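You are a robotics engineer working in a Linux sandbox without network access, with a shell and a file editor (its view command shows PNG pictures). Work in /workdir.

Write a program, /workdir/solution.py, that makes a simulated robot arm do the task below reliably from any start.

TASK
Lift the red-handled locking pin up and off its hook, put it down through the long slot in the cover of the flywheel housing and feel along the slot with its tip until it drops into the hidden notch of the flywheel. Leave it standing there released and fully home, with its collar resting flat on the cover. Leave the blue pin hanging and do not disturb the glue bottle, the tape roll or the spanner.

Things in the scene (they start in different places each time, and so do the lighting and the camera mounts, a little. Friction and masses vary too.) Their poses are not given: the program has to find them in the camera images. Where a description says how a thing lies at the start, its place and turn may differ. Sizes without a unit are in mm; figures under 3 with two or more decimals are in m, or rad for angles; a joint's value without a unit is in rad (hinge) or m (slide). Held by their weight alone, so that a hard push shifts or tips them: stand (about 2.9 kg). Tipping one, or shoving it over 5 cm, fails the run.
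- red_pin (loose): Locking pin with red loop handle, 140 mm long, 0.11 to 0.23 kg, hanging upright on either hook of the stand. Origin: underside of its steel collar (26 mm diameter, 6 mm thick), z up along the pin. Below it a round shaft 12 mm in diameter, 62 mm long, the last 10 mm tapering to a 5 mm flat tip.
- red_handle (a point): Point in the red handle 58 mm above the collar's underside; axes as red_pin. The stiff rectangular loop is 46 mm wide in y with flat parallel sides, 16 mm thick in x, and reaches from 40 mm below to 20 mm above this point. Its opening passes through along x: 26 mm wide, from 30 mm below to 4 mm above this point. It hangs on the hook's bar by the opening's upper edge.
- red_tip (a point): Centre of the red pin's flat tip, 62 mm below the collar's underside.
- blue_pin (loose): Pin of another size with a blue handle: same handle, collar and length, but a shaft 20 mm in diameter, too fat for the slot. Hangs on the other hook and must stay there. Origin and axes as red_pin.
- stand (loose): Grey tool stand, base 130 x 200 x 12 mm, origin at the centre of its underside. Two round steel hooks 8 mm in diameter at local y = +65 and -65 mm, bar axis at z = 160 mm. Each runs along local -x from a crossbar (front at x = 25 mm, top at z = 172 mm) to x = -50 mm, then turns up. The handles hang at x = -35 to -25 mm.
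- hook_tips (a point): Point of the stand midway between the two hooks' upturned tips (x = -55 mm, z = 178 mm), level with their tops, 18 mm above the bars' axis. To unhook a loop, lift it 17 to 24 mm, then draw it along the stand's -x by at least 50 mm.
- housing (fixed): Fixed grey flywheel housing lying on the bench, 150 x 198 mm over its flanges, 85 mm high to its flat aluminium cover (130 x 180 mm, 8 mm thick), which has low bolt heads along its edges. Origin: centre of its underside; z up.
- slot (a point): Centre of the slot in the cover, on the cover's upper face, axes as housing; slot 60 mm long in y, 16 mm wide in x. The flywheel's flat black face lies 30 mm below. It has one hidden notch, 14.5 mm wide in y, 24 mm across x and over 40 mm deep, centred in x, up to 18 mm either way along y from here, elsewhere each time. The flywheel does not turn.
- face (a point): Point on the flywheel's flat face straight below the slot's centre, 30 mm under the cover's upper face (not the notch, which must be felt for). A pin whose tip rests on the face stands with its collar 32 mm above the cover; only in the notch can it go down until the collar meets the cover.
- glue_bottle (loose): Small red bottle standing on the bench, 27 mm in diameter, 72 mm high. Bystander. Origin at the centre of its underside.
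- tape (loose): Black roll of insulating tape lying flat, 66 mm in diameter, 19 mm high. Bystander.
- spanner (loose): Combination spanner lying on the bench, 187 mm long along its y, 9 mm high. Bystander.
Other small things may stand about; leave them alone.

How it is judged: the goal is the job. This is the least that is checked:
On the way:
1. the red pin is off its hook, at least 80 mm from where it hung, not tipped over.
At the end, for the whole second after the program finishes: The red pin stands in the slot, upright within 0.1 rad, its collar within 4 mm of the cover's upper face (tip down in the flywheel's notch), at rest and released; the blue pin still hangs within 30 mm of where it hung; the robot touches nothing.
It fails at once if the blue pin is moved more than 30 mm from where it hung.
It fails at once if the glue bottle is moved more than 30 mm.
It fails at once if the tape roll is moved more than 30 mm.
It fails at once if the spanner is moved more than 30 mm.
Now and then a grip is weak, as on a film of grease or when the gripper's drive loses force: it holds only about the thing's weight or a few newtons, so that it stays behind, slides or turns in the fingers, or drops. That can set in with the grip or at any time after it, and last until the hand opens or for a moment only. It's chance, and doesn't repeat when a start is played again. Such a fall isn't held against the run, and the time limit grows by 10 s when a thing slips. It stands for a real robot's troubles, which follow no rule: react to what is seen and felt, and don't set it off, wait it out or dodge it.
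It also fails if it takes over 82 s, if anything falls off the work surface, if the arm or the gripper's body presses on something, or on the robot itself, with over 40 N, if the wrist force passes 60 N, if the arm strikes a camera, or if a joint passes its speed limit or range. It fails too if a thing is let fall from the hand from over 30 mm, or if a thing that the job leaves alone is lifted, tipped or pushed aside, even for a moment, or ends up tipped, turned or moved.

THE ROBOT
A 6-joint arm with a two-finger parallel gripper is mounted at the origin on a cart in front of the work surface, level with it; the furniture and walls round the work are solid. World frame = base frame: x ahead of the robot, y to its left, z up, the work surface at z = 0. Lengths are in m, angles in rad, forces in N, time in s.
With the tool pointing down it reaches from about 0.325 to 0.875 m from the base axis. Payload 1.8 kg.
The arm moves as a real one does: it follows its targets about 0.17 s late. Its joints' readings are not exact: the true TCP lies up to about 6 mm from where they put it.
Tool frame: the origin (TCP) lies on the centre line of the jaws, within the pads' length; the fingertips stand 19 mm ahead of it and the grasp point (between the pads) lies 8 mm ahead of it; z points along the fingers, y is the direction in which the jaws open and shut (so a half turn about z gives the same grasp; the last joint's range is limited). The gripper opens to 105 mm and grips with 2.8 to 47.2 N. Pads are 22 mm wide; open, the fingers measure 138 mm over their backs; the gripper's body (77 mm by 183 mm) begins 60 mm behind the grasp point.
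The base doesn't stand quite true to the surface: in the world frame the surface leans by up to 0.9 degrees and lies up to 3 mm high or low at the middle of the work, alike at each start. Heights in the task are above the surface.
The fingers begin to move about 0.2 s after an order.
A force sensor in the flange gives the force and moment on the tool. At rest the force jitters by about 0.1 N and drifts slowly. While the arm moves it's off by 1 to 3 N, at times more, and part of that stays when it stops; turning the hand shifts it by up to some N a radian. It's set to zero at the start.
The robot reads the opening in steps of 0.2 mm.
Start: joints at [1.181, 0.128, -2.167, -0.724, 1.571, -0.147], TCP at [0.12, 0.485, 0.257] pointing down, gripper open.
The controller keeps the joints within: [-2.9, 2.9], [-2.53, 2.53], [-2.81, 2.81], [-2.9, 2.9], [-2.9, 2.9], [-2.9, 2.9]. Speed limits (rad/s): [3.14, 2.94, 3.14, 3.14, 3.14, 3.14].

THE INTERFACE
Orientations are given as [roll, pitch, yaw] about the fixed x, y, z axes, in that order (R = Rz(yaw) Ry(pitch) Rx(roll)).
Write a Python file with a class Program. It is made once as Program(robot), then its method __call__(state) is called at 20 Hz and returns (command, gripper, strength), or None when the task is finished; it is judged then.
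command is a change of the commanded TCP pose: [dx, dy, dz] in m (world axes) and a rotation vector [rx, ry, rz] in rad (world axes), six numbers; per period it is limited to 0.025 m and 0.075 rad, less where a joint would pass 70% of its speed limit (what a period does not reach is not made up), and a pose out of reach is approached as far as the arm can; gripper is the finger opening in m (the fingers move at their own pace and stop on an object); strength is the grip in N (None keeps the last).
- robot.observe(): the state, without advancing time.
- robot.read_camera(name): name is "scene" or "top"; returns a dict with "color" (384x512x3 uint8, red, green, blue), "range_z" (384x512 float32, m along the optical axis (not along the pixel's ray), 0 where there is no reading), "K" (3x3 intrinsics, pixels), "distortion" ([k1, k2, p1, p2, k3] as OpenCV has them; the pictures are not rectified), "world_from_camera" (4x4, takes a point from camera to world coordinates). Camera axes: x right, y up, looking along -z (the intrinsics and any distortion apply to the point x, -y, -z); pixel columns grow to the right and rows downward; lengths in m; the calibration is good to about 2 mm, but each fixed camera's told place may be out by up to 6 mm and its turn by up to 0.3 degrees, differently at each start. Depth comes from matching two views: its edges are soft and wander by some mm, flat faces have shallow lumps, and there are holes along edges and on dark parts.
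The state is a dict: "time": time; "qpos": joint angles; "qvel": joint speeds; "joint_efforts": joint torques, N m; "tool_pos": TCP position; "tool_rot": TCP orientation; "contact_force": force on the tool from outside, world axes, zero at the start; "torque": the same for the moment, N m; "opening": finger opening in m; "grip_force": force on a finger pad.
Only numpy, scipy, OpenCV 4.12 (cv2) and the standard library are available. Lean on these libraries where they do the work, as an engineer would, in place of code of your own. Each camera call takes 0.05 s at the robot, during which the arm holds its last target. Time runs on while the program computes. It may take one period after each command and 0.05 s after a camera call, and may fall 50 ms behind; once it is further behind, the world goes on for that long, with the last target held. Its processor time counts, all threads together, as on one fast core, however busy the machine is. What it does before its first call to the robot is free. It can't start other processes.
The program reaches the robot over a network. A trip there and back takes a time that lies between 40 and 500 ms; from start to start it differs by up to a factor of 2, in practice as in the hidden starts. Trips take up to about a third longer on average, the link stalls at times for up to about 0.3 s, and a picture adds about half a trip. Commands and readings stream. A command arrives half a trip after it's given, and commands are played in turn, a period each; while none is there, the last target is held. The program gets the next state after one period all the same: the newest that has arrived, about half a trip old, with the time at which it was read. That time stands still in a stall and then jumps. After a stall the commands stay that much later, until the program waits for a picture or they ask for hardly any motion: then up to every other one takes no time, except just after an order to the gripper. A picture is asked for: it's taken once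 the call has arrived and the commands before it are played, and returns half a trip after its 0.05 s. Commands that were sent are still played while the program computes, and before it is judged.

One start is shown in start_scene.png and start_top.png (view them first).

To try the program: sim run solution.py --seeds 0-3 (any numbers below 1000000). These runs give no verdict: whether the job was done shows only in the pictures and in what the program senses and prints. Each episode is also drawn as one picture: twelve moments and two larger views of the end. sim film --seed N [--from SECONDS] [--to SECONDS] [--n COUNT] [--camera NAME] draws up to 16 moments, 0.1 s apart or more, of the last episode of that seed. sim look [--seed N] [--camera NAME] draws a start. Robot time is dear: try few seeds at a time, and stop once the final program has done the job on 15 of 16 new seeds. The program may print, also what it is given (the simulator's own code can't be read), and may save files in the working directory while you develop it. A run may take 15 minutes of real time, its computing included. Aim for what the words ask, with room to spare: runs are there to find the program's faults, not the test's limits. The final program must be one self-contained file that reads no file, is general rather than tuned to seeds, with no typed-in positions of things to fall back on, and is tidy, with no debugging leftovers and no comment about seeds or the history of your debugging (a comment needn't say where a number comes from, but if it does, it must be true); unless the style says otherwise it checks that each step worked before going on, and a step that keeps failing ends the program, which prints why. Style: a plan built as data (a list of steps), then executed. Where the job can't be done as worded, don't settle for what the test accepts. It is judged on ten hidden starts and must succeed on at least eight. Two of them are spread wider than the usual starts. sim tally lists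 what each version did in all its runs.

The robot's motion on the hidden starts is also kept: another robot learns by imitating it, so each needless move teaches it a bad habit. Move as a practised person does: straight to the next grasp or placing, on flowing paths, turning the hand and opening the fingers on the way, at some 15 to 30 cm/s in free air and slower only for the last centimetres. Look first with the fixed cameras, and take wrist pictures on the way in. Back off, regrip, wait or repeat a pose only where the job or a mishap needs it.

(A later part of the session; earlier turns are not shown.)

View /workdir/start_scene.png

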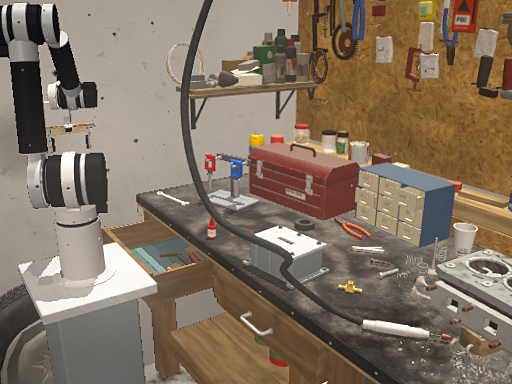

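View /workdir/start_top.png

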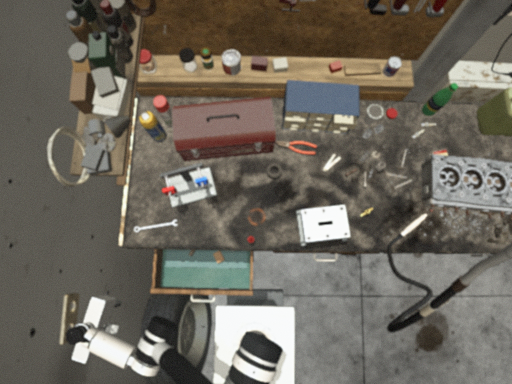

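```bash
cd /workdir; grep -v "print('  " per.py > exp.py; cat >> exp.py <<'E'

import pickle,time
DT=.05
def flowing_path(points, speeds, radii, accel=0.7, end_speed=0.0):
    points=[np.asarray(p,float) for p in points]
    curve,limit=[points[0]],[0.0]
    def add(pts,v):
        curve.extend(pts);limit.extend([v]*len(pts))
    def line(to,v):
        n=int(np.linalg.norm(to-curve[-1])/0.0005)+2
        add(np.linspace(curve[-1],to,n+1)[1:],v)
    for i in range(1,len(points)-1):
        a,b=curve[-1]-points[i],points[i+1]-points[i]
        la,lb=np.linalg.norm(a),np.linalg.norm(b)
        p,q=points[i]+a*min(.98,radii[i-1]/la),points[i]+b*min(.5,radii[i-1]/lb)
        line(p,speeds[i-1]);t=np.linspace(0,1,41)[1:,None]
        add((1-t)**2*p+2*t*(1-t)*points[i]+t*t*q,max(speeds[i-1],speeds[i]))
    line(points[-1],speeds[-1])
    curve,v=np.array(curve),np.array(limit)
    d=np.diff(curve,axis=0);ds=np.linalg.norm(d,axis=1)+1e-9
    bend=np.linalg.norm(np.diff(d/ds[:,None],axis=0),axis=1)/((ds[1:]+ds[:-1])/2)
    v[1:-1]=np.minimum(v[1:-1],np.sqrt(accel/(bend+1e-6)));v[-1]=end_speed
    for i in range(len(ds)): v[i+1]=min(v[i+1],np.sqrt(v[i]**2+2*accel*ds[i]))
    for i in reversed(range(len(ds))): v[i]=min(v[i],np.sqrt(v[i+1]**2+2*accel*ds[i]))
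    t=np.r_[0,np.cumsum(2*ds/(v[1:]+v[:-1]))]
    ticks=np.linspace(0,t[-1],int(np.ceil(t[-1]/DT))+1)[1:]
    return np.stack([np.interp(ticks,t,c) for c in curve.T],1)
def down(y): return Rotation.from_euler('xyz',[np.pi,0,y])
class Program:
    def __init__(s,r): s.r=r;s.g=s.run();s.log=[];s.pics=[];s.tag='';s.open=.105;s.grip=30
    def __call__(s,st):
        s.st=st;o=next(s.g,None);s.log.append((s.tag,s.p.copy(),st))
        if o is None or (s.tag in('press','slide') and len(s.log)%40==0): pickle.dump((s.log,s.pics if o is None else []),open(f'/workdir/data/e{s.id}.pkl','wb'))
        return o
    def pic(s,c): f=s.r.read_camera(c);s.pics.append((s.tag,c,f,s.r.observe()));return f
    def go(s,p,R=None):
        R=s.R if R is None else R
        c=np.r_[p-s.p,(R*s.R.inv()).as_rotvec()];s.p=np.array(p);s.R=R;return c,s.open,s.grip
    def wait(s,t):
        for i in range(int(t/DT)): yield s.go(s.p)
    def move(s,pts,v,r,yaw=None,span=(0,.7)):
        P=flowing_path([s.p]+pts,v,r);R0=s.R;w=np.zeros(3) if yaw is None else (down(yaw)*R0.inv()).as_rotvec()
        for i,p in enumerate(P):
            u=np.clip(((i+1)/len(P)-span[0])/(span[1]-span[0]),0,1);yield s.go(p,Rotation.from_rotvec(w*u*u*(3-2*u))*R0)
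    def run(s):
        s.id=time.time_ns()
        s.p=s.st['tool_pos'].copy();s.R=Rotation.from_euler('xyz',s.st['tool_rot'])
        v=View(s.pic('top'));s.pic('scene');slot,hy=find_slot(v);red,blue,sy=find_pins(v);print(s.id,slot,hy,red,sy)
        g=red+UP*.003;s.open=.08;s.tag='reach'
        yield from s.move([g+UP*.08,g],[.3,.1],[.045],sy)
        yield from s.wait(.5);s.pic('scene');s.tag='close';s.open=.03
        yield from s.wait(1.5);s.pic('scene');s.tag='lift'
        X,Y=axes(sy)
        yield from s.move([g+UP*.02],[.06],[]);yield from s.wait(.7);s.pic('scene');s.tag='draw'
        hx,hyy=axes(hy);above=slot+UP*(.123+.02)-hyy*.014
        o=g+UP*.02-X*.07
        yield from s.move([o,o+UP*.16,above+UP*.1,above],[.08,.2,.25,.1],[.015,.04,.05],hy,(.4,.9));s.tag='hover'
        yield from s.wait(1);s.pic('scene');s.pic('top');f0=s.st['contact_force'].copy();s.tag='down'
        F=lambda:s.st['contact_force']-f0
        while np.linalg.norm(F())<4 and s.p[2]>above[2]-.065: yield s.go(s.p-UP*(.001 if s.p[2]>above[2]-.012 else .0003))
        s.tag='press';yield from s.wait(1.5);s.pic('scene')
        s.tag='back'
        while F()[2]>6: yield s.go(s.p+UP*.00005)
        yield from s.wait(.5)
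        s.tag='slide'
        for i in range(60):
            if np.linalg.norm(F())>20:break
            yield s.go(s.p+hyy*.0005)
        yield from s.wait(.5);s.pic('scene')
E
sim run exp.py --seeds 0-1
cat > l.py <<'E'
from u import *
np.set_printoptions(precision=1,suppress=True,linewidth=170)
for log,pics in load('data/e*.pkl')[-2:]:
  for i,(t,p,s) in enumerate(log):
    if i%(2 if t in('close',) else 3 if t in('slide','back','lift') else 6)==0: print(i,t,'%.2f'%s['time'],p*1e3,(s['tool_pos']-p)*1e3,s['contact_force'],s['torque']*10,'%.1f %.1f'%(s['opening']*1e3,s['grip_force']))
E
python3 l.py
```

```text
seed 0: ran (32.77 s, 0.13 s of it while the program computed)
  peaks (forces smoothed over 0.04 s; joint_speed as a share of its limit): {'wrist_N': 14.26, 'joint_speed': 0.21}
  printed:
    1799215539750099841 [ 0.56589355 -0.30041794  0.0836014 ] -0.3963626912570635 [0.63489835 0.06741499 0.15627633] 0.20870557625825015
seed 1: ran (34.12 s, 0.15 s of it while the program computed)
  peaks (forces smoothed over 0.04 s; joint_speed as a share of its limit): {'wrist_N': 13.79, 'joint_speed': 0.19}
  printed:
    1799215539750185947 [ 0.56894148 -0.05857455  0.08026241] 0.35592814478701085 [0.5867271  0.3271755  0.15393362] 0.3193849643045148
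seed 0 drawn, picture: /workdir/pics/film_8_0.png
seed 1 drawn, picture: /workdir/pics/film_8_1.png
2 run
0 reach 0.00 [120.7 484.3 256.6] [-0.7  0.6  0. ] [0. 0. 0.] [-0. -0.  0.] 105.3 0.0
6 reach 0.84 [152.7 458.4 255.5] [-32.7  26.5   1.1] [-0.5  0.1 -0.2] [0.2 0.4 0. ] 105.3 0.0
12 reach 1.14 [220.1 403.7 253.2] [-71.7  60.6   3.9] [-0.   0.9 -0.1] [ 0.4  0.2 -0.1] 80.4 0.0
18 reach 1.44 [289.3 347.6 250.9] [-78.   66.8   5.3] [ 1.2 -1.1 -0.4] [-0.1 -0.3 -0. ] 80.0 0.0
24 reach 1.73 [358.5 291.5 248.6] [-80.1  68.8   5.6] [ 3.3 -0.2 -0.2] [-0.4 -1.1 -0.2] 80.0 0.0
30 reach 2.04 [427.7 235.4 246.2] [-81.8  64.7   5.2] [ 4.6 -2.  -0.6] [-0.7 -1.1 -0.4] 80.0 0.0
36 reach 2.33 [496.9 179.3 243.9] [-83.8  66.8   5.4] [ 5.3 -1.8 -0.1] [-1.3 -1.7 -0.5] 80.0 0.0
42 reach 2.64 [566.1 123.2 241.6] [-79.9  66.2   7.9] [ 5.6 -4.4 -0.2] [-1.6 -2.  -0.6] 80.0 0.0
48 reach 2.94 [621.8  78.  233.7] [-66.3  55.1  13.8] [ 6.8 -4.6 -0. ] [-1.8 -1.9 -0.7] 80.0 0.0
54 reach 3.24 [634.9  67.4 196.7] [-20.4  17.3  44.1] [ 6.6 -5.9  1. ] [-2.2 -2.3 -0.5] 80.0 0.0
60 reach 3.54 [634.9  67.4 167. ] [-1.1  1.2 39.7] [ 6.2 -5.8 -1. ] [-2.  -2.2 -0.6] 80.0 0.0
66 reach 3.84 [634.9  67.4 159.3] [ 1.3  0.7 15. ] [ 6.1 -5.5  0.2] [-1.9 -2.  -0.8] 80.0 0.0
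72 reach 4.14 [634.9  67.4 159.3] [0.4 0.5 1.3] [ 5.8 -5.7  0. ] [-1.7 -2.2 -0.7] 80.0 0.0
74 close 4.23 [634.9  67.4 159.3] [0.5 0.5 1.4] [ 6.2 -5.4  0. ] [-1.8 -2.  -0.5] 80.0 0.0
76 close 4.58 [634.9  67.4 159.3] [0.3 0.5 1.2] [ 5.9 -5.2 -0.1] [-1.9 -2.1 -0.7] 80.0 0.0
78 close 4.68 [634.9  67.4 159.3] [0.3 0.5 1.2] [ 5.6 -5.4  0.4] [-2.  -2.1 -0.6] 80.0 0.0
80 close 4.78 [634.9  67.4 159.3] [0.3 0.5 1.1] [ 5.9 -5.2 -0.2] [-2.  -2.2 -0.7] 80.0 0.0
82 close 4.88 [634.9  67.4 159.3] [0.3 0.5 1.2] [ 6.  -5.4 -0. ] [-1.7 -2.  -0.6] 73.6 0.0
84 close 4.98 [634.9  67.4 159.3] [0.3 0.4 1.1] [ 6.  -5.1 -0.2] [-1.8 -2.2 -0.7] 54.7 0.0
86 close 5.08 [634.9  67.4 159.3] [0.2 0.5 1.1] [ 6.1 -5.2  0.4] [-1.2 -2.  -0.8] 45.6 30.0
88 close 5.18 [634.9  67.4 159.3] [0.2 0.5 1.2] [ 6.2 -5.   0. ] [-1.7 -2.  -0.6] 45.6 30.0
90 close 5.28 [634.9  67.4 159.3] [0.2 0.5 1.1] [ 6.2 -5.2  0.1] [-1.6 -2.  -0.7] 45.6 30.0
92 close 5.38 [634.9  67.4 159.3] [0.2 0.5 1.1] [ 6.3 -5.1  0.4] [-1.4 -2.1 -0.6] 45.6 30.0
94 close 5.47 [634.9  67.4 159.3] [0.2 0.5 1.1] [ 5.9 -5.2  0.2] [-1.6 -2.1 -0.6] 45.6 30.0
96 close 5.58 [634.9  67.4 159.3] [0.3 0.5 1.1] [ 6.1 -5.3  0.2] [-1.5 -2.1 -0.6] 45.6 30.0
98 close 5.68 [634.9  67.4 159.3] [0.3 0.5 1.2] [ 6.2 -5.2  0.5] [-1.6 -2.1 -0.7] 45.6 30.0
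100 close 5.78 [634.9  67.4 159.3] [0.3 0.5 1.2] [ 6.1 -5.2  0.6] [-1.6 -2.  -0.5] 45.6 30.0
102 close 5.88 [634.9  67.4 159.3] [0.3 0.5 1.2] [ 6.  -5.3  0.3] [-1.6 -2.1 -0.6] 45.6 30.0
105 lift 6.28 [634.9  67.4 162.3] [ 0.3  0.5 -1.9] [ 6.  -5.2  0.4] [-1.5 -2.  -0.6] 45.6 30.0
108 lift 6.42 [634.9  67.4 170.7] [  0.2   0.5 -10.3] [ 5.9 -5.3 -0.1] [-1.6 -2.  -0.7] 45.6 30.0
111 lift 6.58 [634.9  67.4 178.5] [  0.2   0.5 -18.1] [ 6.  -5.3  0.2] [-1.6 -2.2 -0.6] 45.6 30.0
114 lift 6.72 [634.9  67.4 179.3] [ -3.2   0.5 -17.6] [ 6.5 -5.5 -2.3] [-2.  -2.5 -0.7] 45.6 30.0
117 lift 6.87 [634.9  67.4 179.3] [-2.4  0.5 -6.8] [ 5.9 -5.2 -1.2] [-1.7 -2.3 -0.6] 45.6 30.0
120 lift 7.02 [634.9  67.4 179.3] [-0.4  0.5  0.2] [ 5.8 -5.5 -1.9] [-1.9 -2.3 -0.6] 45.6 30.0
123 lift 7.17 [634.9  67.4 179.3] [-0.4  0.5  0.3] [ 5.6 -5.2 -2.4] [-1.8 -2.2 -0.6] 45.6 30.0
126 draw 7.32 [634.   67.2 179.3] [0.8 0.7 0.6] [ 5.9 -5.5 -2.3] [-2.1 -2.3 -0.5] 45.6 30.0
132 draw 7.88 [612.3  62.6 179.3] [22.8  5.3  1.3] [ 6.2 -5.  -2.8] [-1.9 -2.5 -0.7] 45.6 30.0
138 draw 8.17 [589.1  57.7 179.3] [27.6  6.   1.9] [ 5.6 -5.5 -1.6] [-2.  -2.4 -0.7] 45.6 30.0
144 draw 8.47 [567.1  53.1 188.4] [25.4  5.7 -8. ] [ 6.  -5.7 -1.5] [-1.9 -2.5 -0.7] 45.6 30.0
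150 draw 8.78 [566.4  52.9 241.2] [  4.8   1.1 -53. ] [ 7.4 -5.7 -2.2] [-2.  -2.4 -0.6] 45.6 30.0
156 draw 9.07 [566.4  52.9 300.5] [ -2.8   0.5 -69.7] [ 5.9 -6.  -1.7] [-2.1 -2.2 -0.6] 45.6 30.0
162 draw 9.37 [566.   28.5 336.5] [ -2.   24.8 -48.1] [ 6.1 -5.5 -2.3] [-1.9 -2.2 -0.5] 45.6 30.0
168 draw 9.68 [564.9 -40.8 336. ] [-0.7 76.1 -4.2] [ 6.2 -5.7 -0.9] [-1.5 -2.3 -0.7] 45.6 30.0
174 draw 9.97 [ 563.7 -114.9  333.5] [ 0.7 91.3  2.9] [ 4.8 -5.2 -2.1] [-2.  -2.4 -0.7] 45.6 30.0
180 draw 10.27 [ 562.5 -189.   330.9] [-0.5 94.2  7.7] [ 5.3 -6.7 -2.4] [-2.4 -2.3 -0.9] 45.6 30.0
186 draw 10.57 [ 561.3 -263.   328.3] [-0.1 94.3  7.9] [ 6.2 -8.3 -1.7] [-2.6 -2.3 -0.9] 45.6 30.0
192 draw 10.87 [ 560.6 -308.6  302.8] [-0.2 65.8 31.6] [ 5.3 -9.4 -1.9] [-3.  -2.3 -0.9] 45.6 30.0
198 draw 11.17 [ 560.5 -313.3  263.9] [-1.3 14.4 49.8] [ 4.5 -9.3 -2.5] [-3.8 -1.9 -1.2] 45.6 30.0
204 draw 11.47 [ 560.5 -313.3  234.3] [ 1.8 -1.1 41.7] [  6.  -10.1  -3.1] [-3.7 -2.1 -1. ] 45.6 30.0
210 hover 11.78 [ 560.5 -313.3  226.6] [ 0.7 -0.5 16.8] [  6.  -10.4  -1.4] [-3.5 -2.2 -1. ] 45.6 30.0
216 hover 12.07 [ 560.5 -313.3  226.6] [0.1 0.  1.1] [ 5.9 -9.9 -1.7] [-3.6 -2.4 -1.1] 45.6 30.0
222 hover 12.38 [ 560.5 -313.3  226.6] [0.  0.1 1. ] [ 5.7 -9.8 -2.1] [-3.5 -2.2 -0.9] 45.6 30.0
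228 down 12.68 [ 560.5 -313.3  225.6] [-0.   0.1  1.9] [  5.8 -10.   -1.8] [-3.6 -2.2 -1.1] 45.6 30.0
234 down 13.48 [ 560.5 -313.3  219.6] [0.1 0.  7.9] [ 5.4 -9.6 -1.6] [-3.6 -2.1 -0.8] 45.6 30.0
240 down 13.78 [ 560.5 -313.3  214.3] [-0.1  0.1  7. ] [  5.8 -10.1  -1.5] [-3.6 -2.3 -1.1] 45.6 30.0
246 down 14.08 [ 560.5 -313.3  212.5] [-0.1  0.1  3.1] [ 5.6 -9.9 -1.4] [-3.6 -2.1 -1.1] 45.6 30.0
252 down 14.38 [ 560.5 -313.3  210.7] [-0.   0.1  3.1] [  5.7 -10.1  -1.3] [-3.6 -2.1 -1. ] 45.6 30.0
258 down 14.68 [ 560.5 -313.3  208.9] [0.1 0.2 3. ] [ 5.7 -9.9 -1.9] [-3.5 -2.2 -0.9] 45.6 30.0
264 down 14.98 [ 560.5 -313.3  207.1] [0.  0.2 2.9] [  5.6 -10.   -1.8] [-3.6 -2.2 -1.1] 45.6 30.0
270 down 15.28 [ 560.5 -313.3  205.3] [0.1 0.2 2.9] [  5.9 -10.1  -1.6] [-3.8 -2.3 -1.1] 45.6 30.0
276 press 15.58 [ 560.5 -313.3  204.1] [ 0.6 -0.1  3.4] [ 5.6 -9.2  3.9] [-0.1 -0.9 -1.3] 45.6 30.0
282 press 15.88 [ 560.5 -313.3  204.1] [ 1.1 -0.5  3.1] [ 5.4 -8.7  8.3] [ 0.9  0.8 -1.2] 45.6 30.0
288 press 16.18 [ 560.5 -313.3  204.1] [ 1.1 -0.5  3.1] [ 5.  -8.5  8.5] [ 0.9  0.9 -1.1] 45.6 30.0
294 press 16.48 [ 560.5 -313.3  204.1] [ 1.1 -0.6  3.1] [ 5.2 -8.8  8.3] [ 1.1  1.  -1. ] 45.6 30.0
300 press 16.78 [ 560.5 -313.3  204.1] [ 1.1 -0.5  3.1] [ 5.  -8.7  8.4] [ 1.2  0.9 -1.2] 45.6 30.0
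306 back 17.31 [ 560.5 -313.3  204.2] [ 1.1 -0.5  3. ] [ 4.9 -8.5  8.2] [ 1.   0.9 -1.1] 45.6 30.0
309 back 17.46 [ 560.5 -313.3  204.4] [ 1.1 -0.5  2.8] [ 5.1 -8.3  8.3] [ 1.   0.9 -1.1] 45.6 30.0
312 back 17.61 [ 560.5 -313.3  204.5] [ 1.1 -0.5  2.7] [ 4.8 -8.1  8.5] [ 1.   0.9 -1.1] 45.6 30.0
315 back 17.77 [ 560.5 -313.3  204.7] [ 1.1 -0.5  2.5] [ 4.9 -8.6  8.3] [ 0.9  0.8 -1.1] 45.6 30.0
318 back 17.92 [ 560.5 -313.3  204.8] [ 1.1 -0.5  2.4] [ 5.  -8.5  8.5] [ 1.   0.9 -1. ] 45.6 30.0
321 back 18.07 [ 560.5 -313.3  205. ] [ 1.1 -0.5  2.2] [ 5.  -8.3  8.6] [ 1.   0.9 -1.3] 45.6 30.0
324 back 18.22 [ 560.5 -313.3  205.1] [ 1.1 -0.5  2.1] [ 5.2 -8.6  8.4] [ 1.   1.  -1.2] 45.6 30.0
327 back 18.37 [ 560.5 -313.3  205.3] [ 1.1 -0.5  2. ] [ 4.9 -8.6  8.4] [ 0.9  1.  -1.2] 45.6 30.0
330 back 18.52 [ 560.5 -313.3  205.4] [ 1.1 -0.6  1.8] [ 5.2 -8.6  8.4] [ 1.1  1.  -1.2] 45.6 30.0
333 back 18.67 [ 560.5 -313.3  205.6] [ 1.1 -0.5  1.7] [ 4.8 -8.5  8.3] [ 1.1  0.8 -1.1] 45.6 30.0
336 back 18.81 [ 560.5 -313.3  205.7] [ 1.1 -0.6  1.5] [ 5.2 -8.6  8.6] [ 1.1  0.9 -1.2] 45.6 30.0
339 back 18.97 [ 560.5 -313.3  205.9] [ 1.1 -0.6  1.3] [ 4.7 -8.2  8.4] [ 0.9  1.  -1.2] 45.6 30.0
342 back 19.12 [ 560.5 -313.3  206. ] [ 1.1 -0.5  1.2] [ 5.3 -8.4  8.5] [ 1.1  0.9 -1.1] 45.6 30.0
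345 back 19.26 [ 560.5 -313.3  206.2] [ 1.1 -0.5  1.1] [ 5.  -8.4  8.3] [ 1.2  1.  -1.2] 45.6 30.0
348 back 19.42 [ 560.5 -313.3  206.3] [ 1.1 -0.5  0.9] [ 5.1 -8.7  8.7] [ 0.9  1.  -1.4] 45.6 30.0
351 back 19.57 [ 560.5 -313.3  206.5] [ 1.1 -0.5  0.7] [ 5.1 -8.8  8.7] [ 0.9  0.9 -1.1] 45.6 30.0
354 back 19.72 [ 560.5 -313.3  206.6] [ 1.1 -0.6  0.6] [ 5.  -8.5  8.7] [ 1.1  0.9 -1.2] 45.6 30.0
357 back 19.87 [ 560.5 -313.3  206.8] [ 1.2 -0.5  0.5] [ 5.2 -8.9  8.5] [ 1.   0.9 -1.1] 45.6 30.0
360 back 20.02 [ 560.5 -313.3  206.9] [ 1.1 -0.6  0.3] [ 5.2 -8.4  8.3] [ 1.1  0.8 -1.2] 45.6 30.0
363 back 20.17 [ 560.5 -313.3  207.1] [ 1.1 -0.6  0.2] [ 5.  -8.5  8.5] [ 0.9  0.8 -1.3] 45.6 30.0
366 back 20.32 [ 560.5 -313.3  207.2] [ 1.1 -0.5  0. ] [ 5.2 -8.7  8.7] [ 1.   0.8 -1.3] 45.6 30.0
369 back 20.46 [ 560.5 -313.3  207.4] [ 1.1 -0.5 -0.2] [ 5.2 -8.5  8.4] [ 0.9  0.9 -1.3] 45.6 30.0
372 back 20.62 [ 560.5 -313.3  207.5] [ 1.1 -0.5 -0.3] [ 5.1 -8.4  8.3] [ 1.   0.9 -1.2] 45.6 30.0
375 back 20.77 [ 560.5 -313.3  207.7] [ 1.1 -0.6 -0.4] [ 5.1 -8.4  8.5] [ 1.1  0.9 -1.2] 45.6 30.0
378 back 20.91 [ 560.5 -313.3  207.8] [ 1.1 -0.5 -0.6] [ 5.2 -8.3  8.4] [ 1.1  0.9 -1.2] 45.6 30.0
381 back 21.07 [ 560.5 -313.3  208. ] [ 1.1 -0.5 -0.8] [ 5.1 -8.4  8.3] [ 1.1  0.9 -1.1] 45.6 30.0
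384 back 21.22 [ 560.5 -313.3  208.1] [ 1.1 -0.5 -0.9] [ 5.5 -8.7  8.5] [ 1.1  1.  -1.1] 45.6 30.0
387 back 21.37 [ 560.5 -313.3  208.3] [ 1.1 -0.5 -1. ] [ 5.2 -8.4  8.3] [ 1.1  0.8 -1.2] 45.6 30.0
390 back 21.52 [ 560.5 -313.3  208.4] [ 1.1 -0.5 -1.2] [ 5.2 -8.7  8.8] [ 1.1  1.  -1.2] 45.6 30.0
393 back 21.66 [ 560.5 -313.3  208.6] [ 1.1 -0.6 -1.3] [ 5.1 -8.4  8.3] [ 0.9  0.9 -1.3] 45.6 30.0
396 back 21.82 [ 560.5 -313.3  208.7] [ 1.1 -0.5 -1.5] [ 5.2 -8.4  8.4] [ 1.1  0.9 -1.2] 45.6 30.0
399 back 21.97 [ 560.5 -313.3  208.9] [ 1.  -0.5 -1.7] [ 5.5 -8.8 10.4] [ 0.5  0.6 -1.3] 45.6 30.0
402 back 22.12 [ 560.5 -313.3  209. ] [ 1.  -0.5 -1.9] [ 5.5 -9.  10.7] [ 0.2  0.5 -1.1] 45.6 30.0
405 back 22.27 [ 560.5 -313.3  209.2] [ 1.  -0.5 -2.1] [ 5.4 -8.7 11.3] [-0.1  0.5 -1.3] 45.6 30.0
408 back 22.42 [ 560.5 -313.3  209.3] [ 1.  -0.4 -2.2] [ 5.4 -9.  11.8] [-0.4  0.6 -1.1] 45.6 30.0
411 back 22.57 [ 560.5 -313.3  209.5] [ 1.  -0.4 -2.4] [ 5.6 -9.2 12.2] [-0.4  0.3 -1.1] 45.6 30.0
414 back 22.72 [ 560.5 -313.3  209.6] [ 1.  -0.4 -2.6] [ 5.5 -9.2 12.8] [-0.5  0.1 -1.1] 45.6 30.0
417 back 22.87 [ 560.5 -313.3  209.8] [ 0.9 -0.4 -2.8] [ 6.1 -8.8 13.1] [-0.8  0.3 -1.1] 45.6 30.0
420 back 23.02 [ 560.5 -313.3  209.9] [ 0.9 -0.4 -2.9] [ 5.6 -9.2 13.8] [-0.9  0.2 -1.3] 45.6 30.0
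423 back 23.16 [ 560.5 -313.3  210.1] [ 0.9 -0.4 -3.1] [ 5.4 -9.2 14.1] [-1.   0.  -1.1] 45.6 30.0
426 back 23.32 [ 560.5 -313.3  210.2] [ 0.8 -0.4 -3.2] [ 5.7 -9.2 14.5] [-1.4 -0.1 -1.2] 45.6 30.0
429 back 23.46 [ 560.5 -313.3  210.4] [ 0.6 -0.2 -3.3] [ 5.7 -9.9 11.6] [-2.9 -0.2 -1.2] 45.6 30.0
432 back 23.62 [ 560.5 -313.3  210.5] [ 0.6 -0.2 -3.4] [ 5.5 -9.9 11.1] [-3.5 -0.5 -1.2] 45.6 30.0
435 back 23.77 [ 560.5 -313.3  210.7] [ 0.5 -0.1 -3.5] [  5.7 -10.2  10.8] [-3.8 -0.6 -0.9] 45.6 30.0
438 back 23.91 [ 560.5 -313.3  210.8] [ 0.4 -0.1 -3.7] [  6.  -10.5  10.6] [-4.3 -0.5 -1. ] 45.6 30.0
441 back 24.06 [ 560.5 -313.3  211. ] [ 0.4 -0.1 -3.8] [  5.8 -10.6  10. ] [-4.7 -0.8 -1.1] 45.6 30.0
444 back 24.06 [ 560.5 -313.3  211.1] [ 0.4 -0.1 -3.9] [  5.8 -10.6  10. ] [-4.7 -0.8 -1.1] 45.6 30.0
447 back 24.37 [ 560.5 -313.3  211.3] [ 0.3  0.  -4. ] [  5.8 -10.5   9.6] [-5.6 -1.1 -0.9] 45.6 30.0
450 back 24.52 [ 560.5 -313.3  211.4] [ 0.2  0.  -4.2] [  5.8 -10.9   9.7] [-5.7 -1.2 -0.9] 45.6 30.0
453 back 24.66 [ 560.5 -313.3  211.6] [ 0.1  0.1 -4.3] [  6.  -10.7   8.8] [-6.6 -1.4 -0.9] 45.6 30.0
456 back 24.82 [ 560.5 -313.3  211.7] [-0.   0.2 -4.5] [  5.6 -11.3   8.5] [-7.2 -1.5 -1. ] 45.6 30.0
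459 back 24.97 [ 560.5 -313.3  211.9] [-0.1  0.2 -4.6] [  5.9 -11.2   8.4] [-7.6 -1.6 -1. ] 45.6 30.0
462 back 25.12 [ 560.5 -313.3  212. ] [-0.1  0.3 -4.7] [  5.8 -12.    8. ] [-8.1 -1.6 -0.9] 45.6 30.0
465 back 25.26 [ 560.5 -313.3  212.2] [-0.2  0.3 -4.9] [  5.9 -11.6   7.3] [-8.7 -1.8 -0.9] 45.6 30.0
468 back 25.42 [ 560.5 -313.3  212.3] [-0.3  0.4 -5. ] [  6.6 -10.7   7.6] [-6. -3. -1.] 45.6 30.0
471 back 25.56 [ 560.5 -313.3  212.5] [-0.3  0.4 -5.1] [  6.3 -10.7   6.9] [-6.2 -3.1 -1. ] 45.6 30.0
474 back 25.72 [ 560.5 -313.3  212.6] [-0.4  0.5 -5.2] [  6.2 -10.7   6.8] [-6.7 -3.3 -0.9] 45.6 30.0
477 back 25.86 [ 560.5 -313.3  212.8] [-0.5  0.5 -5.4] [  6.4 -11.    6.8] [-7.  -3.5 -0.9] 45.6 30.0
480 back 26.01 [ 560.5 -313.3  212.9] [-0.5  0.6 -5.5] [  6.6 -11.7   6.3] [-7.7 -3.5 -1. ] 45.6 30.0
483 back 26.17 [ 560.5 -313.3  213.1] [-0.6  0.7 -5.6] [  6.6 -10.6   6.6] [-5.4 -4.2 -1.1] 45.6 30.0
486 back 26.32 [ 560.5 -313.3  213.2] [-0.7  0.7 -5.8] [  6.7 -11.1   5.9] [-5.8 -4.3 -1. ] 45.6 30.0
489 back 26.46 [ 560.5 -313.3  213.4] [-0.7  0.8 -5.9] [  6.6 -11.    5.9] [-6.2 -4.5 -0.9] 45.6 30.0
492 back 26.62 [ 560.5 -313.3  213.5] [-0.8  0.8 -6. ] [  6.8 -10.5   5.6] [-4.3 -4.3 -1.1] 45.6 30.0
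495 back 26.76 [ 560.5 -313.3  213.7] [-0.9  0.9 -6.1] [  6.8 -11.    5.1] [-4.9 -4.5 -1. ] 45.6 30.0
498 back 26.92 [ 560.5 -313.3  213.8] [-1.   0.9 -6.3] [  6.9 -11.    5.2] [-5.6 -4.8 -0.9] 45.6 30.0
501 back 26.92 [ 560.5 -313.3  214. ] [-1.   0.9 -6.4] [  6.9 -11.    5.2] [-5.6 -4.8 -0.9] 45.6 30.0
504 back 27.22 [ 560.5 -313.3  214. ] [-1.8  1.6 -4.9] [  5.7 -10.   -2.2] [-3.5 -2.3 -1. ] 45.6 30.0
507 back 27.37 [ 560.5 -313.3  214. ] [-0.7  0.7 -1.5] [  6.  -10.2  -2.3] [-3.8 -2.3 -1.1] 45.6 30.0
510 back 27.51 [ 560.5 -313.3  214. ] [0.1 1.1 0.1] [ 6.3 -9.4 -1.5] [-3.5 -2.2 -1.1] 45.6 30.0
513 slide 27.67 [ 560.7 -312.9  214. ] [0.2 0.7 0.5] [ 5.4 -9.9 -1.9] [-3.5 -2.2 -1. ] 45.6 30.0
516 slide 27.82 [ 561.3 -311.5  214. ] [-0.4 -0.8  0.7] [ 5.9 -9.8 -1.9] [-3.5 -2.1 -1.1] 45.6 30.0
519 slide 27.97 [ 561.8 -310.1  214. ] [-0.9 -2.2  0.8] [  5.4 -10.1  -2.2] [-3.7 -2.2 -0.9] 45.6 30.0
522 slide 28.12 [ 562.4 -308.7  214. ] [-1.3 -3.2  1. ] [  5.3 -10.1  -1.8] [-3.7 -2.1 -1.1] 45.6 30.0
525 slide 28.27 [ 563.  -307.3  214. ] [-0.9 -2.9  1.3] [ 5.5 -9.9 -2.4] [-3.5 -2.1 -1.1] 45.6 30.0
528 slide 28.42 [ 563.6 -306.   214. ] [-0.7 -2.9  1.5] [ 5.3 -9.9 -1.4] [-3.7 -2.2 -1.2] 45.6 30.0
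531 slide 28.42 [ 564.2 -304.6  214. ] [-1.3 -4.3  1.5] [ 5.3 -9.9 -1.4] [-3.7 -2.2 -1.2] 45.6 30.0
534 slide 28.72 [ 564.7 -303.2  214. ] [-0.8 -3.7  1.8] [  6.1 -10.   -1.7] [-3.5 -2.3 -1.1] 45.6 30.0
537 slide 28.87 [ 565.3 -301.8  214. ] [-1.3 -5.   1.8] [ 6.  -9.8 -1.7] [-3.6 -2.3 -1.1] 45.6 30.0
540 slide 29.02 [ 565.9 -300.4  214. ] [-1.3 -5.4  1.8] [  6.2 -10.   -1.3] [-3.7 -2.3 -1.1] 45.6 30.0
543 slide 29.17 [ 566.5 -299.   214. ] [-1.2 -5.5  1.8] [  5.9 -10.7  -1.9] [-3.8 -2.3 -1.1] 45.6 30.0
< truncated lines 157-162 >
...90.7  214. ] [-2.1 -4.8  0.5] [  5.9 -10.4  -1.8] [-3.7 -2.2 -1. ] 45.6 30.0
564 slide 30.15 [ 570.5 -289.3  214. ] [-2.4 -5.4  0.4] [  5.5 -10.4  -1.5] [-3.7 -2.2 -1. ] 45.6 30.0
567 slide 30.37 [ 571.1 -288.   214. ] [-2.1 -4.8  1.2] [  5.8 -10.2  -1.6] [-3.7 -2.1 -1.3] 45.6 30.0
570 slide 30.52 [ 571.7 -286.6  214. ] [-2.2 -4.8  1. ] [  6.1 -10.5  -1.7] [-3.7 -2.3 -1.1] 45.6 30.0
573 slide 30.67 [ 572.1 -285.7  214. ] [-1.7 -4.5  1.2] [  5.8 -10.3  -1.5] [-3.7 -2.2 -1.1] 45.6 30.0
576 slide 30.81 [ 572.1 -285.7  214. ] [-1.2 -3.2  1.1] [  5.4 -10.1  -1.3] [-3.7 -2.3 -1.2] 45.6 30.0
579 slide 30.97 [ 572.1 -285.7  214. ] [-0.7 -1.7  0.9] [  5.7 -10.2  -1.8] [-3.7 -2.3 -1. ] 45.6 30.0
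582 slide 31.12 [ 572.1 -285.7  214. ] [-0.1 -0.3  0.7] [  5.8 -10.5  -2.1] [-3.7 -2.1 -0.9] 45.6 30.0
0 reach 0.00 [120.8 484.6 256.5] [-0.8  0.3  0. ] [0. 0. 0.] [0.1 0.1 0. ] 105.3 0.0
6 reach 0.95 [159.1 471.6 254.9] [-39.1  13.2   1.6] [ 0.1 -0.2 -0.1] [-0.1  0.  -0.1] 105.3 0.0
12 reach 1.24 [240.4 444.2 251.5] [-96.5  34.2   5.1] [-1.   0.  -0.6] [-0.1  0.5  0.1] 81.2 0.0
18 reach 1.55 [324.  415.9 248. ] [-106.    36.3    7.8] [-1.3 -0.1  0. ] [-0.3  0.4 -0.1] 80.0 0.0
24 reach 1.85 [407.6 387.7 244.5] [-114.6   39.2    8. ] [-1.8 -0.1  2.1] [-0.   0.2  0.1] 80.0 0.0
30 reach 2.14 [491.3 359.4 241. ] [-116.4   41.9   10.5] [-3.2  1.1 -0.1] [-0.1  0.1  0.1] 80.0 0.0
36 reach 2.45 [564.6 334.6 234.7] [-103.6   37.5   13.3] [-4.5 -1.6  0.2] [-0.2  0.3  0. ] 80.0 0.0
42 reach 2.75 [586.7 327.2 199.1] [-44.8  17.4  44.9] [-4.4 -1.1  1.2] [-0.3 -0.1 -0.3] 80.0 0.0
48 reach 3.04 [586.7 327.2 169.4] [-5.6  2.  49.3] [-4.7 -1.2 -0.1] [-0.2 -0.1 -0.1] 80.0 0.0
54 reach 3.34 [586.7 327.2 156.9] [ 2.3  1.9 28.5] [-5.4 -0.5 -0.4] [-0.3  0.3 -0.1] 80.0 0.0
60 reach 3.65 [586.7 327.2 156.9] [0.1 0.7 1.6] [-5.  -0.6 -0.8] [-0.2  0.2 -0.1] 80.0 0.0
64 close 4.14 [586.7 327.2 156.9] [0.2 0.6 1.1] [-5.  -0.1 -0.1] [-0.1  0.1 -0.1] 80.0 0.0
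66 close 4.23 [586.7 327.2 156.9] [0.3 0.5 1.1] [-4.9 -0.9  0.1] [-0.2  0.2 -0. ] 80.0 0.0
68 close 4.33 [586.7 327.2 156.9] [0.3 0.5 1.1] [-4.9 -0.2 -0.2] [-0.2  0.2  0. ] 80.0 0.0
70 close 4.43 [586.7 327.2 156.9] [0.3 0.5 1.1] [-5.  -0.3 -0.1] [-0.1  0.2  0. ] 80.0 0.0
72 close 4.53 [586.7 327.2 156.9] [0.3 0.5 1. ] [-5.1 -0.2 -0.3] [-0.1  0.2  0.1] 69.5 0.0
74 close 4.64 [586.7 327.2 156.9] [0.3 0.4 1.1] [-4.5 -1.3  0.4] [-1.2 -0.6 -0. ] 50.0 0.2
76 close 4.74 [586.7 327.2 156.9] [0.3 0.4 1.1] [-4.7 -0.7  0.9] [-0.5  0.1 -0. ] 45.8 29.9
78 close 4.83 [586.7 327.2 156.9] [0.3 0.4 1.1] [-4.8 -0.3  0.8] [-0.6  0.1 -0. ] 45.8 29.9
80 close 4.94 [586.7 327.2 156.9] [0.3 0.4 1.1] [-4.5 -0.2  0.9] [-0.6  0.1 -0. ] 45.8 29.9
82 close 5.04 [586.7 327.2 156.9] [0.3 0.4 1.1] [-5.1 -0.4  1.1] [-0.6  0.1  0.1] 45.8 29.9
84 close 5.14 [586.7 327.2 156.9] [0.3 0.4 1.1] [-4.9 -0.7  1. ] [-0.8  0.2  0.1] 45.8 29.9
86 close 5.24 [586.7 327.2 156.9] [0.3 0.4 1.1] [-5.4 -0.5  0.9] [-0.6  0.  -0. ] 45.8 29.9
88 close 5.34 [586.7 327.2 156.9] [0.3 0.4 1.1] [-4.9 -0.5  0.8] [-0.6 -0.1 -0. ] 45.8 29.9
90 close 5.44 [586.7 327.2 156.9] [0.3 0.4 1.1] [-4.8 -0.5  1.2] [-0.7 -0.1  0. ] 45.8 29.9
92 close 5.54 [586.7 327.2 156.9] [0.3 0.4 1.1] [-4.7 -0.3  1.1] [-0.6  0.1 -0.1] 45.8 29.9
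93 lift 5.59 [586.7 327.2 157.7] [0.3 0.4 0.3] [-4.9 -0.4  0.8] [-0.4  0.1 -0.1] 45.8 29.9
96 lift 6.04 [586.7 327.2 165.5] [ 0.3  0.4 -7.5] [-4.9 -0.6  0.9] [-0.6  0.1  0. ] 45.8 29.9
99 lift 6.18 [586.7 327.2 173.9] [  0.3   0.4 -15.9] [-5.  -0.6  1. ] [-0.5  0.1 -0. ] 45.8 29.9
102 lift 6.34 [586.7 327.2 176.9] [ -0.4   0.1 -18.9] [-4.6  0.2  1.1] [ 0.2 -1.3 -0.1] 45.8 29.9
105 lift 6.49 [586.7 327.2 176.9] [ -3.2  -1.1 -13.6] [-4.9 -1.  -3. ] [-0.3  0.6 -0.2] 45.8 29.9
108 lift 6.64 [586.7 327.2 176.9] [-0.8 -0.1 -1.9] [-5.  -0.7 -1.1] [-0.1  0.  -0.1] 45.8 29.9
111 lift 6.78 [586.7 327.2 176.9] [-0.3  0.1  0.3] [-5.  -0.7 -2. ] [-0.1  0.2 -0.1] 45.8 29.9
114 lift 6.93 [586.7 327.2 176.9] [-0.1  0.2  0.5] [-5.1 -0.3 -2. ] [-0.1  0.2 -0.1] 45.8 29.9
120 draw 7.53 [568.5 321.1 176.9] [18.4  6.4  0.9] [-4.9 -0.6 -2.3] [-0.2  0.1 -0.1] 45.8 29.9
126 draw 7.83 [545.9 313.7 176.9] [29.6  9.   1.5] [-5.3 -0.2 -1.3] [-0.1  0.2 -0.1] 45.8 29.9
132 draw 8.14 [522.8 306.  182. ] [30.5  7.4 -3.7] [-4.5 -0.3 -1.3] [-0.1  0.1 -0.1] 45.8 29.9
138 draw 8.44 [520.3 305.2 229.4] [  8.6   1.8 -50. ] [-5.4 -0.5 -2.8] [-0.1  0.7 -0.1] 45.8 29.9
144 draw 8.74 [520.3 305.2 288.8] [ -2.8  -0.9 -76.4] [-5.  -1.1 -2.9] [-0.1  0.4 -0. ] 45.8 29.9
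150 draw 9.04 [522.7 287.8 331.7] [ -4.5  16.7 -59.8] [-4.6 -0.9 -2.4] [-0.   0.3  0. ] 45.8 29.9
156 draw 9.34 [531.9 223.6 334. ] [-14.9  76.4 -11.4] [-5.6 -0.2 -1.3] [ 0.7  0.5 -0. ] 45.8 29.9
162 draw 9.64 [542.3 150.1 331.3] [-11.9  96.9   7.8] [-5.  -0.7 -1.9] [ 0.1  0.1 -0.1] 45.8 29.9
168 draw 9.93 [552.7  76.6 328.6] [-13.5  99.2   6.5] [-4.3 -0.1 -2. ] [-0.1  0.1  0. ] 45.8 29.9
174 draw 10.24 [563.2   3.1 326. ] [-13.   97.2   6.5] [-4.6 -0.5 -0.5] [-0.   0.2  0.1] 45.8 29.9
180 draw 10.53 [571.8 -57.5 313. ] [-12.9  86.5  19.5] [-4.7 -0.9 -1.9] [-0.2  0.   0.1] 45.8 29.9
186 draw 10.84 [573.8 -71.7 270.6] [-7.2 31.6 52.3] [-5.7 -0.4 -1.4] [-0.4  0.4  0.1] 45.8 29.9
192 draw 11.12 [573.8 -71.7 240.9] [ 1.3  3.2 50.3] [-4.5 -0.9 -2.1] [-0.4  0.1 -0.1] 45.8 29.9
198 hover 11.44 [573.8 -71.7 223.3] [ 2.1  1.1 33.6] [-4.8 -1.5 -1.7] [-0.   0.2 -0.2] 45.8 29.9
204 hover 11.74 [573.8 -71.7 223.3] [1.  1.  5.7] [-4.2 -0.7 -1.9] [ 0.2  0.2 -0.1] 45.8 29.9
210 hover 12.03 [573.8 -71.7 223.3] [0.6 0.6 2.3] [-4.3 -1.  -1.3] [-0.1  0.1 -0.2] 45.8 29.9
216 hover 12.33 [573.8 -71.7 223.3] [0.2 0.5 0.9] [-4.6 -1.1 -1.3] [ 0.   0.1 -0.1] 45.8 29.9
222 down 13.22 [573.8 -71.7 218.3] [0.2 0.5 5.8] [-4.4 -1.1 -1. ] [-0.1  0.1  0. ] 45.8 29.9
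228 down 13.53 [573.8 -71.7 212.3] [0.1 0.6 8. ] [-4.7 -0.5 -1.2] [ 0.1  0.1 -0. ] 45.8 29.9
234 down 13.83 [573.8 -71.7 209.8] [0.2 0.5 4.8] [-4.2 -0.8 -1.8] [-0.1  0.1 -0. ] 45.8 29.9
240 down 14.13 [573.8 -71.7 208. ] [0.2 0.5 3.1] [-4.9 -0.4 -1.6] [-0.1  0.2  0. ] 45.8 29.9
246 down 14.43 [573.8 -71.7 206.2] [0.2 0.5 3.2] [-4.8 -0.5 -1.8] [-0.2  0.   0. ] 45.8 29.9
252 down 14.72 [573.8 -71.7 204.4] [0.2 0.5 3.2] [-4.8 -0.5 -1.5] [ 0.   0.2 -0.1] 45.8 29.9
258 down 15.03 [573.8 -71.7 202.6] [0.2 0.5 3.2] [-4.7 -0.8 -1.2] [-0.2  0.  -0. ] 45.8 29.9
264 down 15.32 [573.8 -71.7 200.8] [0.2 0.5 3.2] [-4.5 -0.8 -1.6] [-0.   0.1  0. ] 45.8 29.9
270 down 15.63 [573.8 -71.7 199. ] [0.2 0.5 3.1] [-4.8 -0.9 -1.9] [-0.1  0.  -0.1] 45.8 29.9
276 down 15.93 [573.8 -71.7 197.2] [0.3 0.5 3.5] [-4.9 -0.5 -1.3] [-0.  -0.5  0.1] 45.8 29.9
282 down 16.23 [573.8 -71.7 195.4] [0.4 0.5 3.6] [-4.6 -0.3 -0.8] [ 0.7 -2.1 -0. ] 45.8 29.9
288 down 16.53 [573.8 -71.7 193.6] [0.4 0.5 3.7] [-3.4  0.2 -0.7] [ 1.7 -4.1 -0. ] 45.8 29.9
294 down 16.83 [573.8 -71.7 191.8] [0.4 0.6 3.5] [-2.5  0.1 -1.5] [ 2.5 -6.7 -0.1] 45.8 29.9
300 down 17.12 [573.8 -71.7 190. ] [0.3 0.6 3.5] [-2.3  0.6 -0.7] [ 2.7 -7.5  0.1] 45.8 29.9
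306 down 17.43 [573.8 -71.7 188.2] [0.3 0.6 3.5] [-2.   0.3 -1.2] [ 2.8 -7.7 -0. ] 45.8 29.9
312 down 17.73 [573.8 -71.7 186.4] [0.2 0.6 3.5] [-2.   0.9 -0.9] [ 3.  -7.8  0. ] 45.8 29.9
318 down 18.03 [573.8 -71.7 184.6] [0.2 0.5 3.4] [-2.   0.4 -0.8] [ 2.9 -7.7  0. ] 45.8 29.9
324 down 18.33 [573.8 -71.7 182.8] [0.2 0.5 3.4] [-1.6  0.2 -1. ] [ 3.  -7.9 -0. ] 45.8 29.9
330 down 18.63 [573.8 -71.7 181. ] [0.2 0.5 3.4] [-1.6  0.6 -0.9] [ 3.  -7.9  0.1] 45.8 29.9
336 down 18.93 [573.8 -71.7 179.2] [0.2 0.5 3.5] [-1.5  0.3 -0.8] [ 3.  -8.2 -0. ] 45.8 29.9
342 down 19.23 [573.8 -71.7 177.4] [0.2 0.5 3.4] [-1.3  0.  -1.1] [ 3.2 -8.3  0. ] 45.8 29.9
348 down 19.52 [573.8 -71.7 175.6] [0.2 0.5 3.5] [-1.4 -0.1 -1.1] [ 3.1 -8.7 -0.1] 45.8 29.9
354 down 19.83 [573.8 -71.7 173.8] [0.2 0.5 3.4] [-1.5  0.3 -1.2] [ 3.1 -8.6 -0.1] 45.8 29.9
360 press 20.12 [573.8 -71.7 172.9] [0.6 0.4 3.1] [-3.5  1.3  4.1] [ 5.2 -3.9 -0. ] 45.8 29.9
366 press 20.43 [573.8 -71.7 172.9] [1.4 0.1 2.9] [-5.6  1.  10.5] [4.1 2.3 0. ] 45.8 29.9
372 press 20.73 [573.8 -71.7 172.9] [1.4 0.1 2.9] [-5.9  0.7 10.6] [ 4.2  2.6 -0.1] 45.8 29.9
378 press 21.03 [573.8 -71.7 172.9] [1.4 0.1 2.9] [-5.9  1.  10.6] [ 4.1  2.7 -0.1] 45.8 29.9
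384 press 21.33 [573.8 -71.7 172.9] [1.4 0.1 2.9] [-5.7  0.9 10.9] [ 4.2  2.8 -0.1] 45.8 29.9
390 back 21.94 [573.8 -71.7 173. ] [1.4 0.1 2.7] [-5.7  0.5 10.8] [ 4.2  2.7 -0. ] 45.8 29.9
393 back 22.09 [573.8 -71.7 173.2] [1.4 0.1 2.6] [-5.8  0.9 10.7] [ 4.3  2.7 -0.3] 45.8 29.9
396 back 22.24 [573.8 -71.7 173.3] [1.4 0.1 2.4] [-5.6  0.7 10.8] [ 4.2  2.7 -0.3] 45.8 29.9
399 back 22.39 [573.8 -71.7 173.5] [1.4 0.1 2.3] [-5.5  0.7 10.8] [4.2 2.8 0. ] 45.8 29.9
402 back 22.53 [573.8 -71.7 173.6] [1.4 0.1 2.1] [-5.7  1.  10.8] [ 4.2  2.8 -0.2] 45.8 29.9
405 back 22.69 [573.8 -71.7 173.8] [1.4 0.1 2. ] [-5.5  0.7 10.9] [4.2 2.8 0. ] 45.8 29.9
408 back 22.84 [573.8 -71.7 173.9] [1.4 0.1 1.9] [-5.6  0.9 11. ] [4.2 2.7 0. ] 45.8 29.9
411 back 22.99 [573.8 -71.7 174.1] [1.4 0.1 1.7] [-5.6  0.8 10.7] [ 4.2  2.7 -0. ] 45.8 29.9
414 back 23.13 [573.8 -71.7 174.2] [1.4 0.1 1.5] [-5.6  0.8 11. ] [ 4.2  2.9 -0.1] 45.8 29.9
417 back 23.29 [573.8 -71.7 174.4] [1.4 0.1 1.4] [-5.5  0.7 10.8] [ 4.4  2.7 -0.1] 45.8 29.9
420 back 23.43 [573.8 -71.7 174.5] [1.4 0.1 1.2] [-6.   0.9 10.9] [ 4.3  2.7 -0.2] 45.8 29.9
423 back 23.58 [573.8 -71.7 174.7] [1.4 0.1 1.1] [-5.9  1.1 10.7] [ 4.1  2.8 -0. ] 45.8 29.9
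426 back 23.74 [573.8 -71.7 174.8] [1.4 0.1 0.9] [-5.7  0.8 10.7] [4.4 2.7 0. ] 45.8 29.9
429 back 23.89 [573.8 -71.7 175. ] [1.4 0.1 0.8] [-5.5  0.8 10.9] [4.2 2.6 0. ] 45.8 29.9
432 back 24.04 [573.8 -71.7 175.1] [1.4 0.1 0.6] [-5.7  0.9 10.8] [ 4.1  2.8 -0.1] 45.8 29.9
435 back 24.19 [573.8 -71.7 175.3] [1.4 0.1 0.5] [-5.7  0.8 10.8] [ 4.3  2.7 -0. ] 45.8 29.9
438 back 24.34 [573.8 -71.7 175.4] [1.4 0.1 0.3] [-5.6  0.9 10.8] [ 4.3  2.8 -0. ] 45.8 29.9
441 back 24.49 [573.8 -71.7 175.6] [1.4 0.1 0.2] [-5.3  1.  10.7] [ 4.2  2.7 -0.2] 45.8 29.9
444 back 24.63 [573.8 -71.7 175.7] [1.4 0.1 0. ] [-5.5  1.  11.1] [ 4.3  2.7 -0.1] 45.8 29.9
447 back 24.78 [573.8 -71.7 175.9] [ 1.4  0.1 -0.1] [-5.6  1.2 10.6] [ 4.2  2.7 -0. ] 45.8 29.9
450 back 24.93 [573.8 -71.7 176. ] [ 1.4  0.1 -0.3] [-5.9  1.  10.6] [ 4.2  2.7 -0.1] 45.8 29.9
453 back 25.09 [573.8 -71.7 176.2] [ 1.4  0.1 -0.4] [-5.2  0.5 10.9] [ 4.2  2.8 -0.1] 45.8 29.9
456 back 25.24 [573.8 -71.7 176.3] [ 1.4  0.1 -0.6] [-5.4  0.7 10.7] [ 4.2  2.7 -0.1] 45.8 29.9
459 back 25.39 [573.8 -71.7 176.5] [ 1.4  0.1 -0.7] [-6.   0.8 10.9] [ 4.3  2.8 -0.1] 45.8 29.9
462 back 25.53 [573.8 -71.7 176.6] [ 1.4  0.1 -0.9] [-5.2  0.9 10.7] [ 4.2  2.9 -0.2] 45.8 29.9
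465 back 25.69 [573.8 -71.7 176.8] [ 1.4  0.1 -1. ] [-5.5  1.  10.7] [ 4.3  2.6 -0.1] 45.8 29.9
468 back 25.84 [573.8 -71.7 176.9] [ 1.4  0.1 -1.2] [-5.5  0.8 10.6] [4.2 2.7 0. ] 45.8 29.9
471 back 25.99 [573.8 -71.7 177.1] [ 1.4  0.1 -1.4] [-5.4  0.3 12.7] [ 2.9  1.8 -0.1] 45.8 29.9
474 back 26.14 [573.8 -71.7 177.2] [ 1.3  0.1 -1.6] [-4.9 -0.1 12.2] [ 2.5  1.  -0. ] 45.8 29.9
477 back 26.29 [573.8 -71.7 177.4] [ 1.3  0.1 -1.8] [-4.8  0.1 12.7] [1.8 0.6 0. ] 45.8 29.9
480 back 26.44 [573.8 -71.7 177.5] [ 1.3  0.1 -1.9] [-4.7 -0.2 13.1] [ 1.3  0.2 -0. ] 45.8 29.9
483 back 26.59 [573.8 -71.7 177.7] [ 1.2  0.1 -2.1] [-4.7 -0.1 13.6] [ 0.8 -0.2 -0.1] 45.8 29.9
486 back 26.73 [573.8 -71.7 177.8] [ 1.2  0.2 -2.3] [-4.6 -0.5 13.9] [ 0.6 -0.7 -0.1] 45.8 29.9
489 back 26.88 [573.8 -71.7 178. ] [ 1.   0.2 -2.3] [-3.5 -1.4 10.3] [-2.2 -3.4 -0.1] 45.8 29.9
492 back 27.03 [573.8 -71.7 178.1] [ 1.   0.2 -2.4] [-3.2 -1.3  9.7] [-2.6 -4.3 -0.1] 45.8 30.0
495 back 27.19 [573.8 -71.7 178.3] [ 0.9  0.2 -2.5] [-2.7 -1.6  9.3] [-3.4 -5.3 -0.1] 45.8 30.0
498 back 27.34 [573.8 -71.7 178.4] [ 0.8  0.2 -2.7] [-2.2 -1.9  8.6] [-4.2 -6.3  0. ] 45.8 30.0
501 back 27.48 [573.8 -71.7 178.6] [ 0.7  0.3 -2.8] [-2.3 -1.2  8. ] [-1.8 -6.  -0.1] 45.8 30.0
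504 back 27.64 [573.8 -71.7 178.7] [ 0.6  0.3 -3. ] [-1.9 -1.4  7.1] [-2.5 -7.2 -0.1] 45.8 30.0
507 back 27.79 [573.8 -71.7 178.9] [ 0.5  0.3 -3.1] [-1.5 -1.6  6.8] [-3.2 -8.1 -0. ] 45.8 30.0
510 back 27.93 [573.8 -71.7 179. ] [ 0.4  0.3 -3.3] [-1.4 -0.8  6.2] [-1.  -8.3 -0. ] 45.8 30.0
513 back 28.09 [573.8 -71.7 179.2] [ 0.3  0.3 -3.4] [-1.3 -1.2  5.7] [-1.9 -9.3  0.1] 45.8 30.0
516 back 28.24 [573.8 -71.7 179.3] [ 0.2  0.4 -3.6] [-1.2 -0.8  5.2] [-0.3 -9.5  0.1] 45.8 30.0
519 back 28.35 [573.8 -71.7 179.5] [ 0.1  0.5 -3.7] [-0.4 -0.8  4.9] [ -0.9 -10.7   0. ] 45.8 30.0
522 back 28.53 [573.8 -71.7 179.5] [-1.6  0.9 -4. ] [-1.2  0.3 -2. ] [ 3.1 -9.3 -0.1] 45.8 30.0
525 back 28.68 [573.8 -71.7 179.5] [-1.7  0.9 -2.3] [-1.7  0.9 -2.3] [ 2.9 -8.  -0.1] 45.8 30.0
528 back 28.84 [573.8 -71.7 179.5] [-1.7  0.9 -1.2] [-1.9  0.2 -2. ] [ 2.7 -7.3 -0.1] 45.8 30.0
531 slide 28.98 [573.5 -70.8 179.5] [-0.6 -0.2 -0.4] [-3.7 -0.3 -1.9] [ 0.7 -1.6 -0. ] 45.8 30.0
534 slide 29.14 [572.9 -69.4 179.5] [ 0.3 -1.8  0.1] [-4.5 -0.5 -1.9] [-0.   0.1 -0.1] 45.8 30.0
537 slide 29.29 [572.4 -67.9 179.5] [ 1.  -3.2  0.4] [-4.8 -0.7 -1.9] [-0.1  0.1 -0.2] 45.8 30.0
540 slide 29.43 [571.9 -66.5 179.5] [ 1.7 -4.6  1. ] [-4.4 -0.3 -1.9] [-0.1  0.2  0.1] 45.8 30.0
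543 slide 29.59 [571.4 -65.1 179.5] [ 2.3 -6.1  1.8] [-4.2 -0.8 -1.7] [-0.   0.1  0.1] 45.8 30.0
546 slide 29.73 [570.9 -63.7 179.5] [ 2.9 -7.5  2.4] [-4.7 -0.4 -1.9] [ 0.1  0.2 -0.1] 45.8 30.0
549 slide 29.89 [570.3 -62.3 179.5] [ 2.2 -6.1  1.6] [-4.3 -0.9 -1.5] [-0.   0.1 -0.1] 45.8 30.0
552 slide 30.04 [569.8 -60.9 179.5] [ 1.8 -4.4  1.1] [-4.3 -0.8 -1.4] [-0.1  0.  -0. ] 45.8 30.0
555 slide 30.19 [569.3 -59.5 179.5] [ 1.7 -3.7  1. ] [-5.  -0.8 -1.7] [0.  0.2 0.1] 45.8 30.0
558 slide 30.33 [568.8 -58.1 179.5] [ 1.7 -3.5  0.9] [-4.9 -0.8 -1.6] [ 0.  -0.  -0.2] 45.8 30.0
561 slide 30.48 [568.2 -56.7 179.5] [ 1.6 -3.5  0.9] [-4.3 -0.5 -1.8] [-0.1  0.1  0.1] 45.8 30.0
564 slide 30.64 [567.7 -55.3 179.5] [ 1.6 -3.4  0.9] [-4.7 -0.8 -1.5] [0.1 0.2 0. ] 45.8 30.0
567 slide 30.79 [567.2 -53.9 179.5] [ 1.6 -3.4  0.9] [-4.7 -1.  -1.2] [-0.1  0.1 -0.1] 45.8 30.0
570 slide 30.94 [566.7 -52.5 179.5] [ 1.6 -3.3  0.9] [-4.5 -0.8 -2.1] [-0.2  0.3 -0.2] 45.8 30.0
573 slide 31.09 [566.2 -51.1 179.5] [ 1.6 -3.3  0.9] [-4.4 -0.8 -1.5] [-0.1  0.1  0. ] 45.8 30.0
576 slide 31.23 [565.6 -49.7 179.5] [ 1.7 -3.3  0.9] [-4.9 -0.9 -1.6] [-0.2  0.  -0.1] 45.8 30.0
579 slide 31.39 [565.1 -48.3 179.5] [ 1.6 -3.3  0.9] [-4.8 -0.8 -1.4] [-0.1  0.  -0.1] 45.8 30.0
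582 slide 31.54 [564.6 -46.9 179.5] [ 1.6 -3.3  0.9] [-4.4 -0.9 -1.6] [-0.1 -0.  -0.2] 45.8 30.0
585 slide 31.69 [564.1 -45.5 179.5] [ 1.6 -3.3  0.9] [-5.1 -0.9 -1.8] [-0.   0.1 -0.1] 45.8 30.0
588 slide 31.83 [563.5 -44.  179.5] [ 1.7 -3.3  0.9] [-4.9 -0.5 -1.3] [-0.1  0.2  0.1] 45.8 30.0
591 slide 31.99 [563.4 -43.6 179.5] [ 1.3 -2.3  0.9] [-4.9 -0.8 -1.6] [ 0.1  0.2 -0.1] 45.8 30.0
594 slide 32.12 [563.4 -43.6 179.5] [ 0.8 -1.1  0.9] [-4.5 -1.1 -1.7] [-0.   0.1 -0.1] 45.8 30.0
597 slide 32.29 [563.4 -43.6 179.5] [0.3 0.3 0.9] [-4.6 -1.  -1.3] [ 0.   0.1 -0.2] 45.8 30.0
600 slide 32.44 [563.4 -43.6 179.5] [0.2 0.5 1. ] [-4.9 -1.1 -1.6] [ 0.   0.1 -0.1] 45.8 30.0
```

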